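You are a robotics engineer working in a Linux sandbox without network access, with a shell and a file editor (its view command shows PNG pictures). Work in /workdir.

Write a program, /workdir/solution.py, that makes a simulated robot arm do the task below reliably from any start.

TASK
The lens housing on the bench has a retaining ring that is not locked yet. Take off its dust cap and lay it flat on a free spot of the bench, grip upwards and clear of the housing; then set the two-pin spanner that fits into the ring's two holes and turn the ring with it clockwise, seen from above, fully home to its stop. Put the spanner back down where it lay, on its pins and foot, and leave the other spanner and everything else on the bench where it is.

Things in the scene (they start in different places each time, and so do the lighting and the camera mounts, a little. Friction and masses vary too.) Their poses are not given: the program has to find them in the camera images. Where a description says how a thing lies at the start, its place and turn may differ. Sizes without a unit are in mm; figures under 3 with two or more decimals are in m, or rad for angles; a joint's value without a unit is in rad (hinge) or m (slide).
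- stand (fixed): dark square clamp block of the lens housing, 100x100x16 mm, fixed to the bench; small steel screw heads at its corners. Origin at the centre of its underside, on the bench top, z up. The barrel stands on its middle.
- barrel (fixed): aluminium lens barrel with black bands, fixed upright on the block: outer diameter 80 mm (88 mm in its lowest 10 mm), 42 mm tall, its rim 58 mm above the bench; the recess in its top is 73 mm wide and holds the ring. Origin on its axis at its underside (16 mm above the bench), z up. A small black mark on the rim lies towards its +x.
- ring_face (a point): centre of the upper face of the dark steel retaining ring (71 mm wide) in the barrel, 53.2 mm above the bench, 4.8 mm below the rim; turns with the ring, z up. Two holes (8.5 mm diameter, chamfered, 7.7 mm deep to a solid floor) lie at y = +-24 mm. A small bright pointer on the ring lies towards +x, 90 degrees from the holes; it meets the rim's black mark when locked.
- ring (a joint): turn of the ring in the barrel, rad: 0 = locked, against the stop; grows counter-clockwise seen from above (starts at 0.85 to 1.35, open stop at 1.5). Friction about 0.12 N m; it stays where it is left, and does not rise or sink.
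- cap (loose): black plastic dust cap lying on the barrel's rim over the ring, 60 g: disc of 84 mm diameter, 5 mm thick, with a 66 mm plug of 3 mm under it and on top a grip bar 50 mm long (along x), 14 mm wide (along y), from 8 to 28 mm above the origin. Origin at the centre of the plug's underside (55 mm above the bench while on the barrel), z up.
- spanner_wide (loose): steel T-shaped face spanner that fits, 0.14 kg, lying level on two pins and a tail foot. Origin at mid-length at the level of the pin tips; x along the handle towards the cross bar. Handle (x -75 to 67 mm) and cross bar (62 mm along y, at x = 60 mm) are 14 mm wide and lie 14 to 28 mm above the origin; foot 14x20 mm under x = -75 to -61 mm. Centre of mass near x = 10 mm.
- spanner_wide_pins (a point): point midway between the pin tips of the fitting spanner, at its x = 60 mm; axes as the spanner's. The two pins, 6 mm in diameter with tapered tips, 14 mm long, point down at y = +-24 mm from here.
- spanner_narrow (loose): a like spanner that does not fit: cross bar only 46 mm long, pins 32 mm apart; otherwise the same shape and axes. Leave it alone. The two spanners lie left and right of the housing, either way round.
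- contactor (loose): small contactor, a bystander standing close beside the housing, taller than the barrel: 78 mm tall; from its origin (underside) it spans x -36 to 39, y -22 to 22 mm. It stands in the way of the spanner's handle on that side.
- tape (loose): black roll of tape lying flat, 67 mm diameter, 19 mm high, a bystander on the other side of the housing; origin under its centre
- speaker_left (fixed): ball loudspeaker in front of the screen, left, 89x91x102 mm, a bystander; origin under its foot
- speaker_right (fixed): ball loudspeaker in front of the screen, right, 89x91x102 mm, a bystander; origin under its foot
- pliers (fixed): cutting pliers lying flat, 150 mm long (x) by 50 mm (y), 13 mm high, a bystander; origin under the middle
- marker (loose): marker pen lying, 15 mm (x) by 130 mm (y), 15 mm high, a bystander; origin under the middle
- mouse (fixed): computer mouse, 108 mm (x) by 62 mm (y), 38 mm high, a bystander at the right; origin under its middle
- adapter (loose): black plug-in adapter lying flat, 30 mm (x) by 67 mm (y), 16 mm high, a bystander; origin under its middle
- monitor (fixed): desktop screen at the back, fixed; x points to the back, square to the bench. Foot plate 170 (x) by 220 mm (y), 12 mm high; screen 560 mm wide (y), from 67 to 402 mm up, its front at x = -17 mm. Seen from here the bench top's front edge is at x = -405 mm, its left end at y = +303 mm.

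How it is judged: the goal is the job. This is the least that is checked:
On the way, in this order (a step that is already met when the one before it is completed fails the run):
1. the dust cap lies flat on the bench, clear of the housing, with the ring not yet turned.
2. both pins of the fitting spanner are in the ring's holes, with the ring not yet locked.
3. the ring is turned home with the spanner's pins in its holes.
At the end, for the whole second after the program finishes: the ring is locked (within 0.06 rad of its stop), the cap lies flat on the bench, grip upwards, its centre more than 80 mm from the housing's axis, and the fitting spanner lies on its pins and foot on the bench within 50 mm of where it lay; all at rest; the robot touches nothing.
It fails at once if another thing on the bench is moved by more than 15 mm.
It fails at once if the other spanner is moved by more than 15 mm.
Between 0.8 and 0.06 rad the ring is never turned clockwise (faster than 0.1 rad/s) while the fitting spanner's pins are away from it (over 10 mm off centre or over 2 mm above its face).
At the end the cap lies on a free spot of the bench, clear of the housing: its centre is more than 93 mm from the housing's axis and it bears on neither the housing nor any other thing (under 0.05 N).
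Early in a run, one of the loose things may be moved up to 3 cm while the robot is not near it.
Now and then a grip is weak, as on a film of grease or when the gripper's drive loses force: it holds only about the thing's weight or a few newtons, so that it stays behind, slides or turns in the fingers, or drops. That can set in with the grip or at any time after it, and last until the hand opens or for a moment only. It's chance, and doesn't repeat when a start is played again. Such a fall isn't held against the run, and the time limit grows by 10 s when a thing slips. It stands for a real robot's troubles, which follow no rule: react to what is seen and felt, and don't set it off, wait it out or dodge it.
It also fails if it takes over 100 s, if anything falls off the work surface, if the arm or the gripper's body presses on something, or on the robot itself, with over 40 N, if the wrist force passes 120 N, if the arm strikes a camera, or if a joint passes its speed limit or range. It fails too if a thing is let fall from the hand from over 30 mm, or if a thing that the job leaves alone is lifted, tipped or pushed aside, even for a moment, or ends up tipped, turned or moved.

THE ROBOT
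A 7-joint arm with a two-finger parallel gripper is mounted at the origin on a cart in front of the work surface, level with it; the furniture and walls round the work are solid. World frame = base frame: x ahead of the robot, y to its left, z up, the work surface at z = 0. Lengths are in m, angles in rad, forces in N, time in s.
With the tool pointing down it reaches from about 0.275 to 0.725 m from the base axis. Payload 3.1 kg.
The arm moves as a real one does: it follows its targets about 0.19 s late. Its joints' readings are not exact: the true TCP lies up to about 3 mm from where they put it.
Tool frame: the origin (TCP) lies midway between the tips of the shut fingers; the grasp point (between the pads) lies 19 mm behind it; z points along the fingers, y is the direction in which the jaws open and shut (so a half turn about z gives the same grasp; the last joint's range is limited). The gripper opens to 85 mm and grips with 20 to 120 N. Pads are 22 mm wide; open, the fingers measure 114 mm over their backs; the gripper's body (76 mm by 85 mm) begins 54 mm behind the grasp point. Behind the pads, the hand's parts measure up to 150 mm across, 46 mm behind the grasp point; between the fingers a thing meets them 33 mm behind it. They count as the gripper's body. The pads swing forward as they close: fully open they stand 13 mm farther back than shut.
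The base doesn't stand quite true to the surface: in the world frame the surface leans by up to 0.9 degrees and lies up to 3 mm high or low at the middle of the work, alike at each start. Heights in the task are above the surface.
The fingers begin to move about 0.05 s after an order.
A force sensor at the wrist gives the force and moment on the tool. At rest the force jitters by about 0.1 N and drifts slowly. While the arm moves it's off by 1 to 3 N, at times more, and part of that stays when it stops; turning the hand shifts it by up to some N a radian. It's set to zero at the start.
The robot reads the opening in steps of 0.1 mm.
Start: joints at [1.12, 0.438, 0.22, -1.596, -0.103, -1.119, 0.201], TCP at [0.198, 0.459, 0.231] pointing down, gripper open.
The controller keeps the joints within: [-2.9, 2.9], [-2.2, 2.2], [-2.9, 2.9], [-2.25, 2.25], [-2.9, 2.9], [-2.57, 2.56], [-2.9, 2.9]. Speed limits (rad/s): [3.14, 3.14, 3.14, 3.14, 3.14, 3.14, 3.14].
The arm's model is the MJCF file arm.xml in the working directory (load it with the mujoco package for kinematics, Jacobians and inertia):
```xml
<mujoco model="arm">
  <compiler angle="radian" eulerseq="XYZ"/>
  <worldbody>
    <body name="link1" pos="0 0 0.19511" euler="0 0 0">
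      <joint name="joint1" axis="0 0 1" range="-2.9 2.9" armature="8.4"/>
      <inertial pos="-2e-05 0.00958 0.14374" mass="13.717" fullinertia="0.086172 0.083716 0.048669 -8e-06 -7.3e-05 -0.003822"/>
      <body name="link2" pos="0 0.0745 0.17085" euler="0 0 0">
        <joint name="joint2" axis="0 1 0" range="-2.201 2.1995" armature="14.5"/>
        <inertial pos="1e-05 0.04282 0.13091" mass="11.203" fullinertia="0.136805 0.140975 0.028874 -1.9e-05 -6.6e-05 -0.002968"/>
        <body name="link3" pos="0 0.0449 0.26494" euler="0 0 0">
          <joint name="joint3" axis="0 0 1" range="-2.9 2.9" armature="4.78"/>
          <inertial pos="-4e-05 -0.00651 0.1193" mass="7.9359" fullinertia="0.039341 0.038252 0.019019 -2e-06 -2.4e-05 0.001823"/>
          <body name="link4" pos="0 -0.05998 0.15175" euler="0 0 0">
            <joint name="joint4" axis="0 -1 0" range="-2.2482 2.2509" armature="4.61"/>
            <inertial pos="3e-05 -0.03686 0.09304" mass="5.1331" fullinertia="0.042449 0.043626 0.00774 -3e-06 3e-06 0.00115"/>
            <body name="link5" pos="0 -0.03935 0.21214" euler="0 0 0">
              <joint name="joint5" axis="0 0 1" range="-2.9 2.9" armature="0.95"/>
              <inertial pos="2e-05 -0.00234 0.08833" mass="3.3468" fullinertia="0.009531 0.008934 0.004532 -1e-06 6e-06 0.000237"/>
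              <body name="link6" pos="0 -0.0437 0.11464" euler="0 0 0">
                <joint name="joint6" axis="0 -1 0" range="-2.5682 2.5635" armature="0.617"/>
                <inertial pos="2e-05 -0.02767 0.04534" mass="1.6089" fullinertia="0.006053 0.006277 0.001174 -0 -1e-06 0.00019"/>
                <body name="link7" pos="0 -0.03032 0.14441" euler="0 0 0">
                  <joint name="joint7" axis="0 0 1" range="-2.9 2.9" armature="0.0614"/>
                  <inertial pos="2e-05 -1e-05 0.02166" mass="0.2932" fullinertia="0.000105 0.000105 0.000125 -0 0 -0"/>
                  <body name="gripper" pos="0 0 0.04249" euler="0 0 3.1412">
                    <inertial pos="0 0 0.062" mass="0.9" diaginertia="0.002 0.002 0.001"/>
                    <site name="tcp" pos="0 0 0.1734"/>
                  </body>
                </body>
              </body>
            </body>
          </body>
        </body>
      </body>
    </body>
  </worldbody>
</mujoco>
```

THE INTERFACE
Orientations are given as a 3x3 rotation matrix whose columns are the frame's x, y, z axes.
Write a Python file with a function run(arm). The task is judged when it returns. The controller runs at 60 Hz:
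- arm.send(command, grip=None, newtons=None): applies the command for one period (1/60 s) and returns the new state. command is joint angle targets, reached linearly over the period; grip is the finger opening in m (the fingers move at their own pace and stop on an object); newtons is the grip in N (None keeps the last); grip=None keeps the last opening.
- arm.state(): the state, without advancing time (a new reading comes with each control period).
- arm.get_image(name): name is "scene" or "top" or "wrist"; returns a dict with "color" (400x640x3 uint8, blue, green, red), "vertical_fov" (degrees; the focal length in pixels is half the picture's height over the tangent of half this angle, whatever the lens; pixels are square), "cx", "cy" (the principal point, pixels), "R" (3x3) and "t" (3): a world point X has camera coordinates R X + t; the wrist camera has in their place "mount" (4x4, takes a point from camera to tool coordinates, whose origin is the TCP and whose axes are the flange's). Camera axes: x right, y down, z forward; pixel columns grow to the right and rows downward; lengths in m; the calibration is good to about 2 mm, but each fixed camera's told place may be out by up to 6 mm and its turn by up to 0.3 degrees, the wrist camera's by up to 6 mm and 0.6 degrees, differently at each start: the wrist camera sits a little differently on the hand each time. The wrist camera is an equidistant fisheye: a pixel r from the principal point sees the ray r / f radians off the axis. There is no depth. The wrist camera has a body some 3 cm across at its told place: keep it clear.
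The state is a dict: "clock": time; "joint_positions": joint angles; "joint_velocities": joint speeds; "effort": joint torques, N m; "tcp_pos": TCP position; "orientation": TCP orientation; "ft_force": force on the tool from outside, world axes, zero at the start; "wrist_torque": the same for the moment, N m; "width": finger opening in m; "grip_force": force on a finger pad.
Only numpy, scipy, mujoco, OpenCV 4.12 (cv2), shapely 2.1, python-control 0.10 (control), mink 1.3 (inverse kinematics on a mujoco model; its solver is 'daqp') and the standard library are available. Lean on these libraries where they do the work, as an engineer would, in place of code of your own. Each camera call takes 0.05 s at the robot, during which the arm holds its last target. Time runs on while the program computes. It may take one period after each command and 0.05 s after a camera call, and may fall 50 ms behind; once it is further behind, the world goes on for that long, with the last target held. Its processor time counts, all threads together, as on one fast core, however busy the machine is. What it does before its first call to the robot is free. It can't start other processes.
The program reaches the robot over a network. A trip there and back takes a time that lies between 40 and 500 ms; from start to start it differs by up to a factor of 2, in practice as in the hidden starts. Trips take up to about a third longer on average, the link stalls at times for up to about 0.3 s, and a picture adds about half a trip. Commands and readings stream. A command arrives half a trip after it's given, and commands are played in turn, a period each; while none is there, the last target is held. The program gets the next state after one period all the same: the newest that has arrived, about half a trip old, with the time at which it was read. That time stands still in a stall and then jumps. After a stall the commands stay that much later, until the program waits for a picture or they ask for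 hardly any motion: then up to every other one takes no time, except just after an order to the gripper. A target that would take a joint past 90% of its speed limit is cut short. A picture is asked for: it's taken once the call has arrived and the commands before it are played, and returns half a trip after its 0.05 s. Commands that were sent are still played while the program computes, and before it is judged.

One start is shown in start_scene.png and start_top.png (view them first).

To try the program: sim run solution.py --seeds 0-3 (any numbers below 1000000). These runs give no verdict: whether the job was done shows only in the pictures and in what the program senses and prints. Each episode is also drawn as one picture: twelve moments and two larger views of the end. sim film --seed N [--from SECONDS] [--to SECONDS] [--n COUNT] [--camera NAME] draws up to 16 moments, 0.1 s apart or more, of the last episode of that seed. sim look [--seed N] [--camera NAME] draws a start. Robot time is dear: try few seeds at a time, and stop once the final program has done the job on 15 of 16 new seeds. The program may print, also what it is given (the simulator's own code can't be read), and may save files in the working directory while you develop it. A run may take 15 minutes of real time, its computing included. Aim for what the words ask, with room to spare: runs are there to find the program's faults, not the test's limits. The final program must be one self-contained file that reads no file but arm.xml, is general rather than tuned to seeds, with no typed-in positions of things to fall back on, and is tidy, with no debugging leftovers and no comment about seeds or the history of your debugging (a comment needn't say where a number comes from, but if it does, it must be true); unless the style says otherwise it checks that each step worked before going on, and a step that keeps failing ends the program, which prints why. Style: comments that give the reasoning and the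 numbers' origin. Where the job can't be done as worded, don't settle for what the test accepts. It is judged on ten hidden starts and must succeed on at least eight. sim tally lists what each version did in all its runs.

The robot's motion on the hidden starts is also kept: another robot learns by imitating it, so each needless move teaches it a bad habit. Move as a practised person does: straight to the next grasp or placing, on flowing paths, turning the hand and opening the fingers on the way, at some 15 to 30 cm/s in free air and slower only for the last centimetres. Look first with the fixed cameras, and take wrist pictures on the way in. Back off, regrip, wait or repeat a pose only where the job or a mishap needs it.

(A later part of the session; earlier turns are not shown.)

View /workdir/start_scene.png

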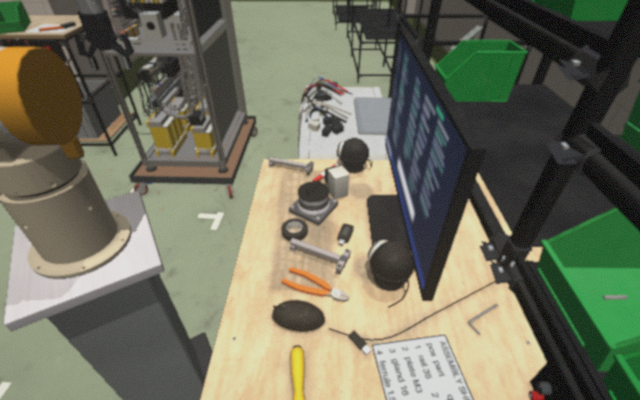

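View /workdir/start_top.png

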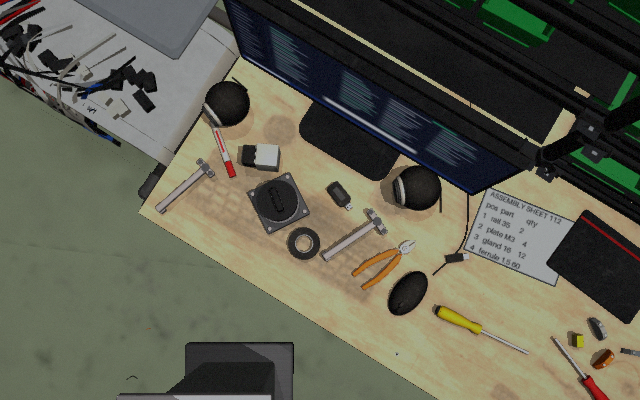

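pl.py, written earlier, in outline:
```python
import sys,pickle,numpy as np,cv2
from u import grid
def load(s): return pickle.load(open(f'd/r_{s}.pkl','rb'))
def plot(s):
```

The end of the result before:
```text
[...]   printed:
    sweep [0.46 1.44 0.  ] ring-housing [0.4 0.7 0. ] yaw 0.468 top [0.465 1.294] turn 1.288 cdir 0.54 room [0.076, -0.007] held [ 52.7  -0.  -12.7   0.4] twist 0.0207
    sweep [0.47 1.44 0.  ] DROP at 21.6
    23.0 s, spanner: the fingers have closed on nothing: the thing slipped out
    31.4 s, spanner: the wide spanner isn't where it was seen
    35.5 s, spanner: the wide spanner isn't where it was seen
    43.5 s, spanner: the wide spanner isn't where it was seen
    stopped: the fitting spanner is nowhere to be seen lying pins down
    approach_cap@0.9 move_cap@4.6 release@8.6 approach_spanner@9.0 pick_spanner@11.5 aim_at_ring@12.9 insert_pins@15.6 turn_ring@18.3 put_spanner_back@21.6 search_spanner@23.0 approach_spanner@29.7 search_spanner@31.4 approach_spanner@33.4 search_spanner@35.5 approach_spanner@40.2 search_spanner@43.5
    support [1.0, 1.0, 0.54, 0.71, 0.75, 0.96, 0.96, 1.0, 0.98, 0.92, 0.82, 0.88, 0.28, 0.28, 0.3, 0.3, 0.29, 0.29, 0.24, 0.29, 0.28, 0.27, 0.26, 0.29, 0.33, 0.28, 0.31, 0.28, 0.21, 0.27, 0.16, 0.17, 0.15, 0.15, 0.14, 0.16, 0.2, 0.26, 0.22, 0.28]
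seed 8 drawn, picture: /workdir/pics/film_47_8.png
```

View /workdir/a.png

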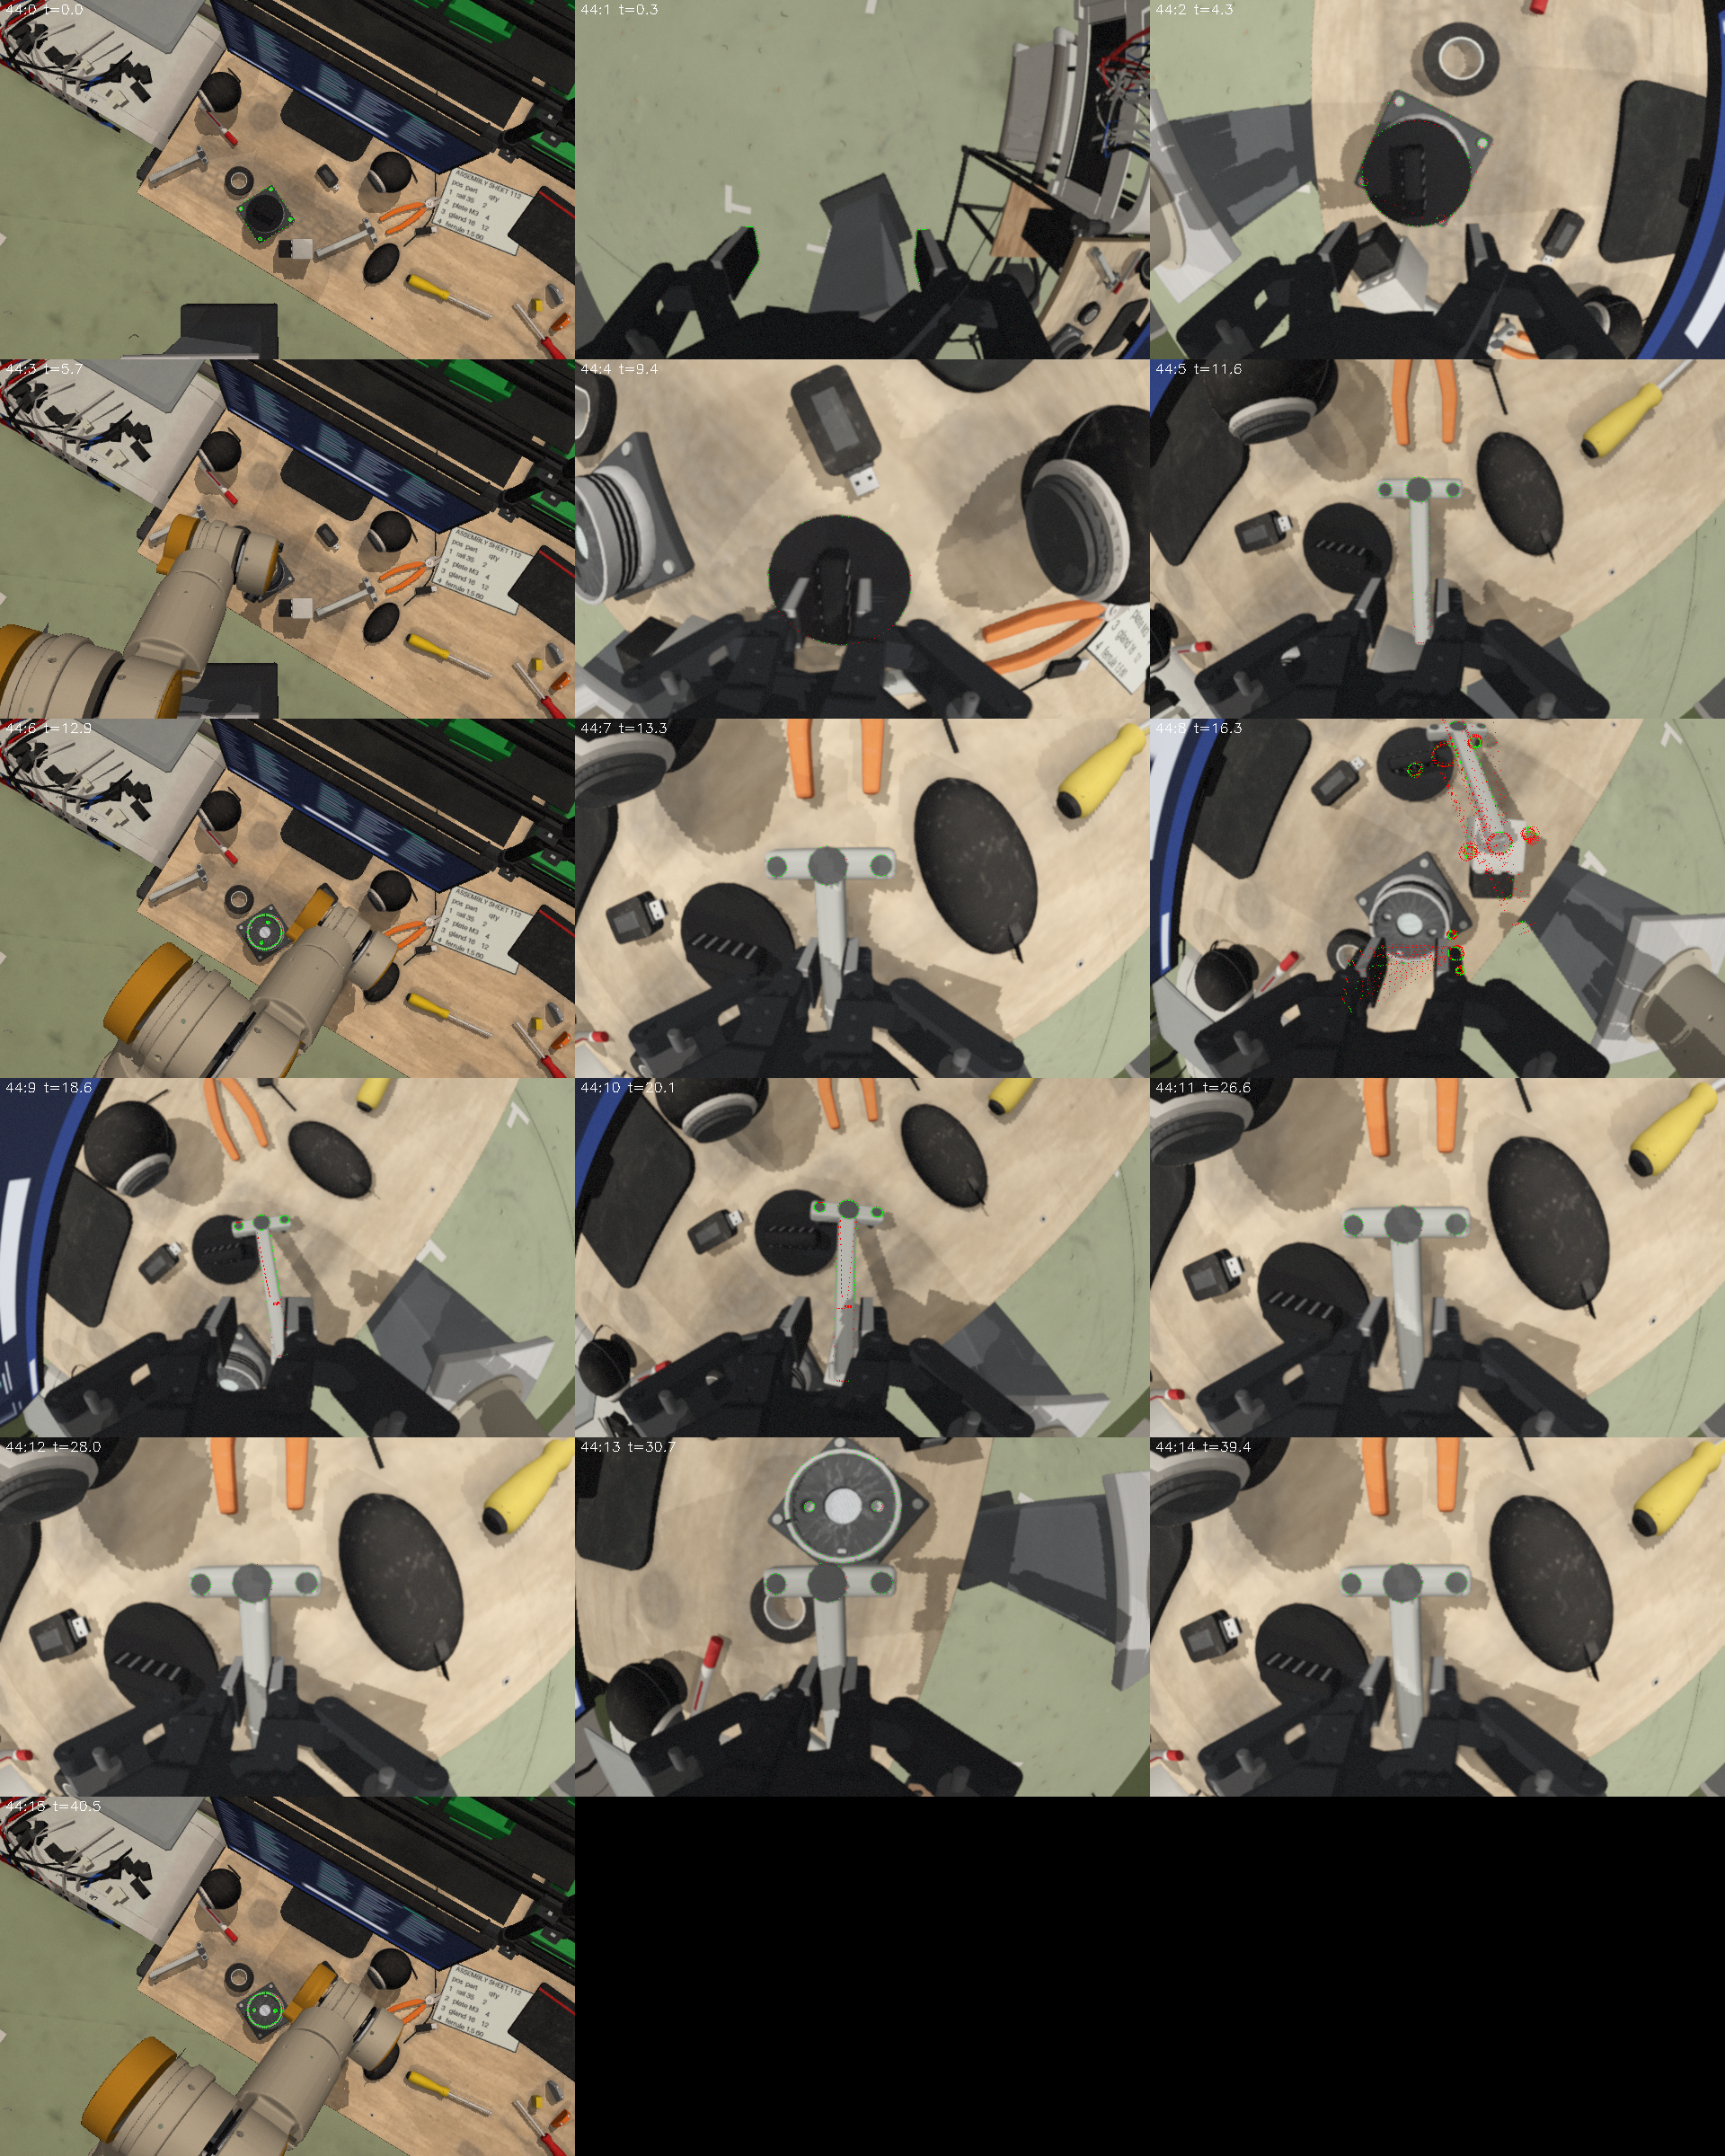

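```bash
cd /workdir && python - <<'E'
from pl import *
cv2.imwrite('a.png',grid(pics(8)[8:20],3))
E
```

View /workdir/a.png

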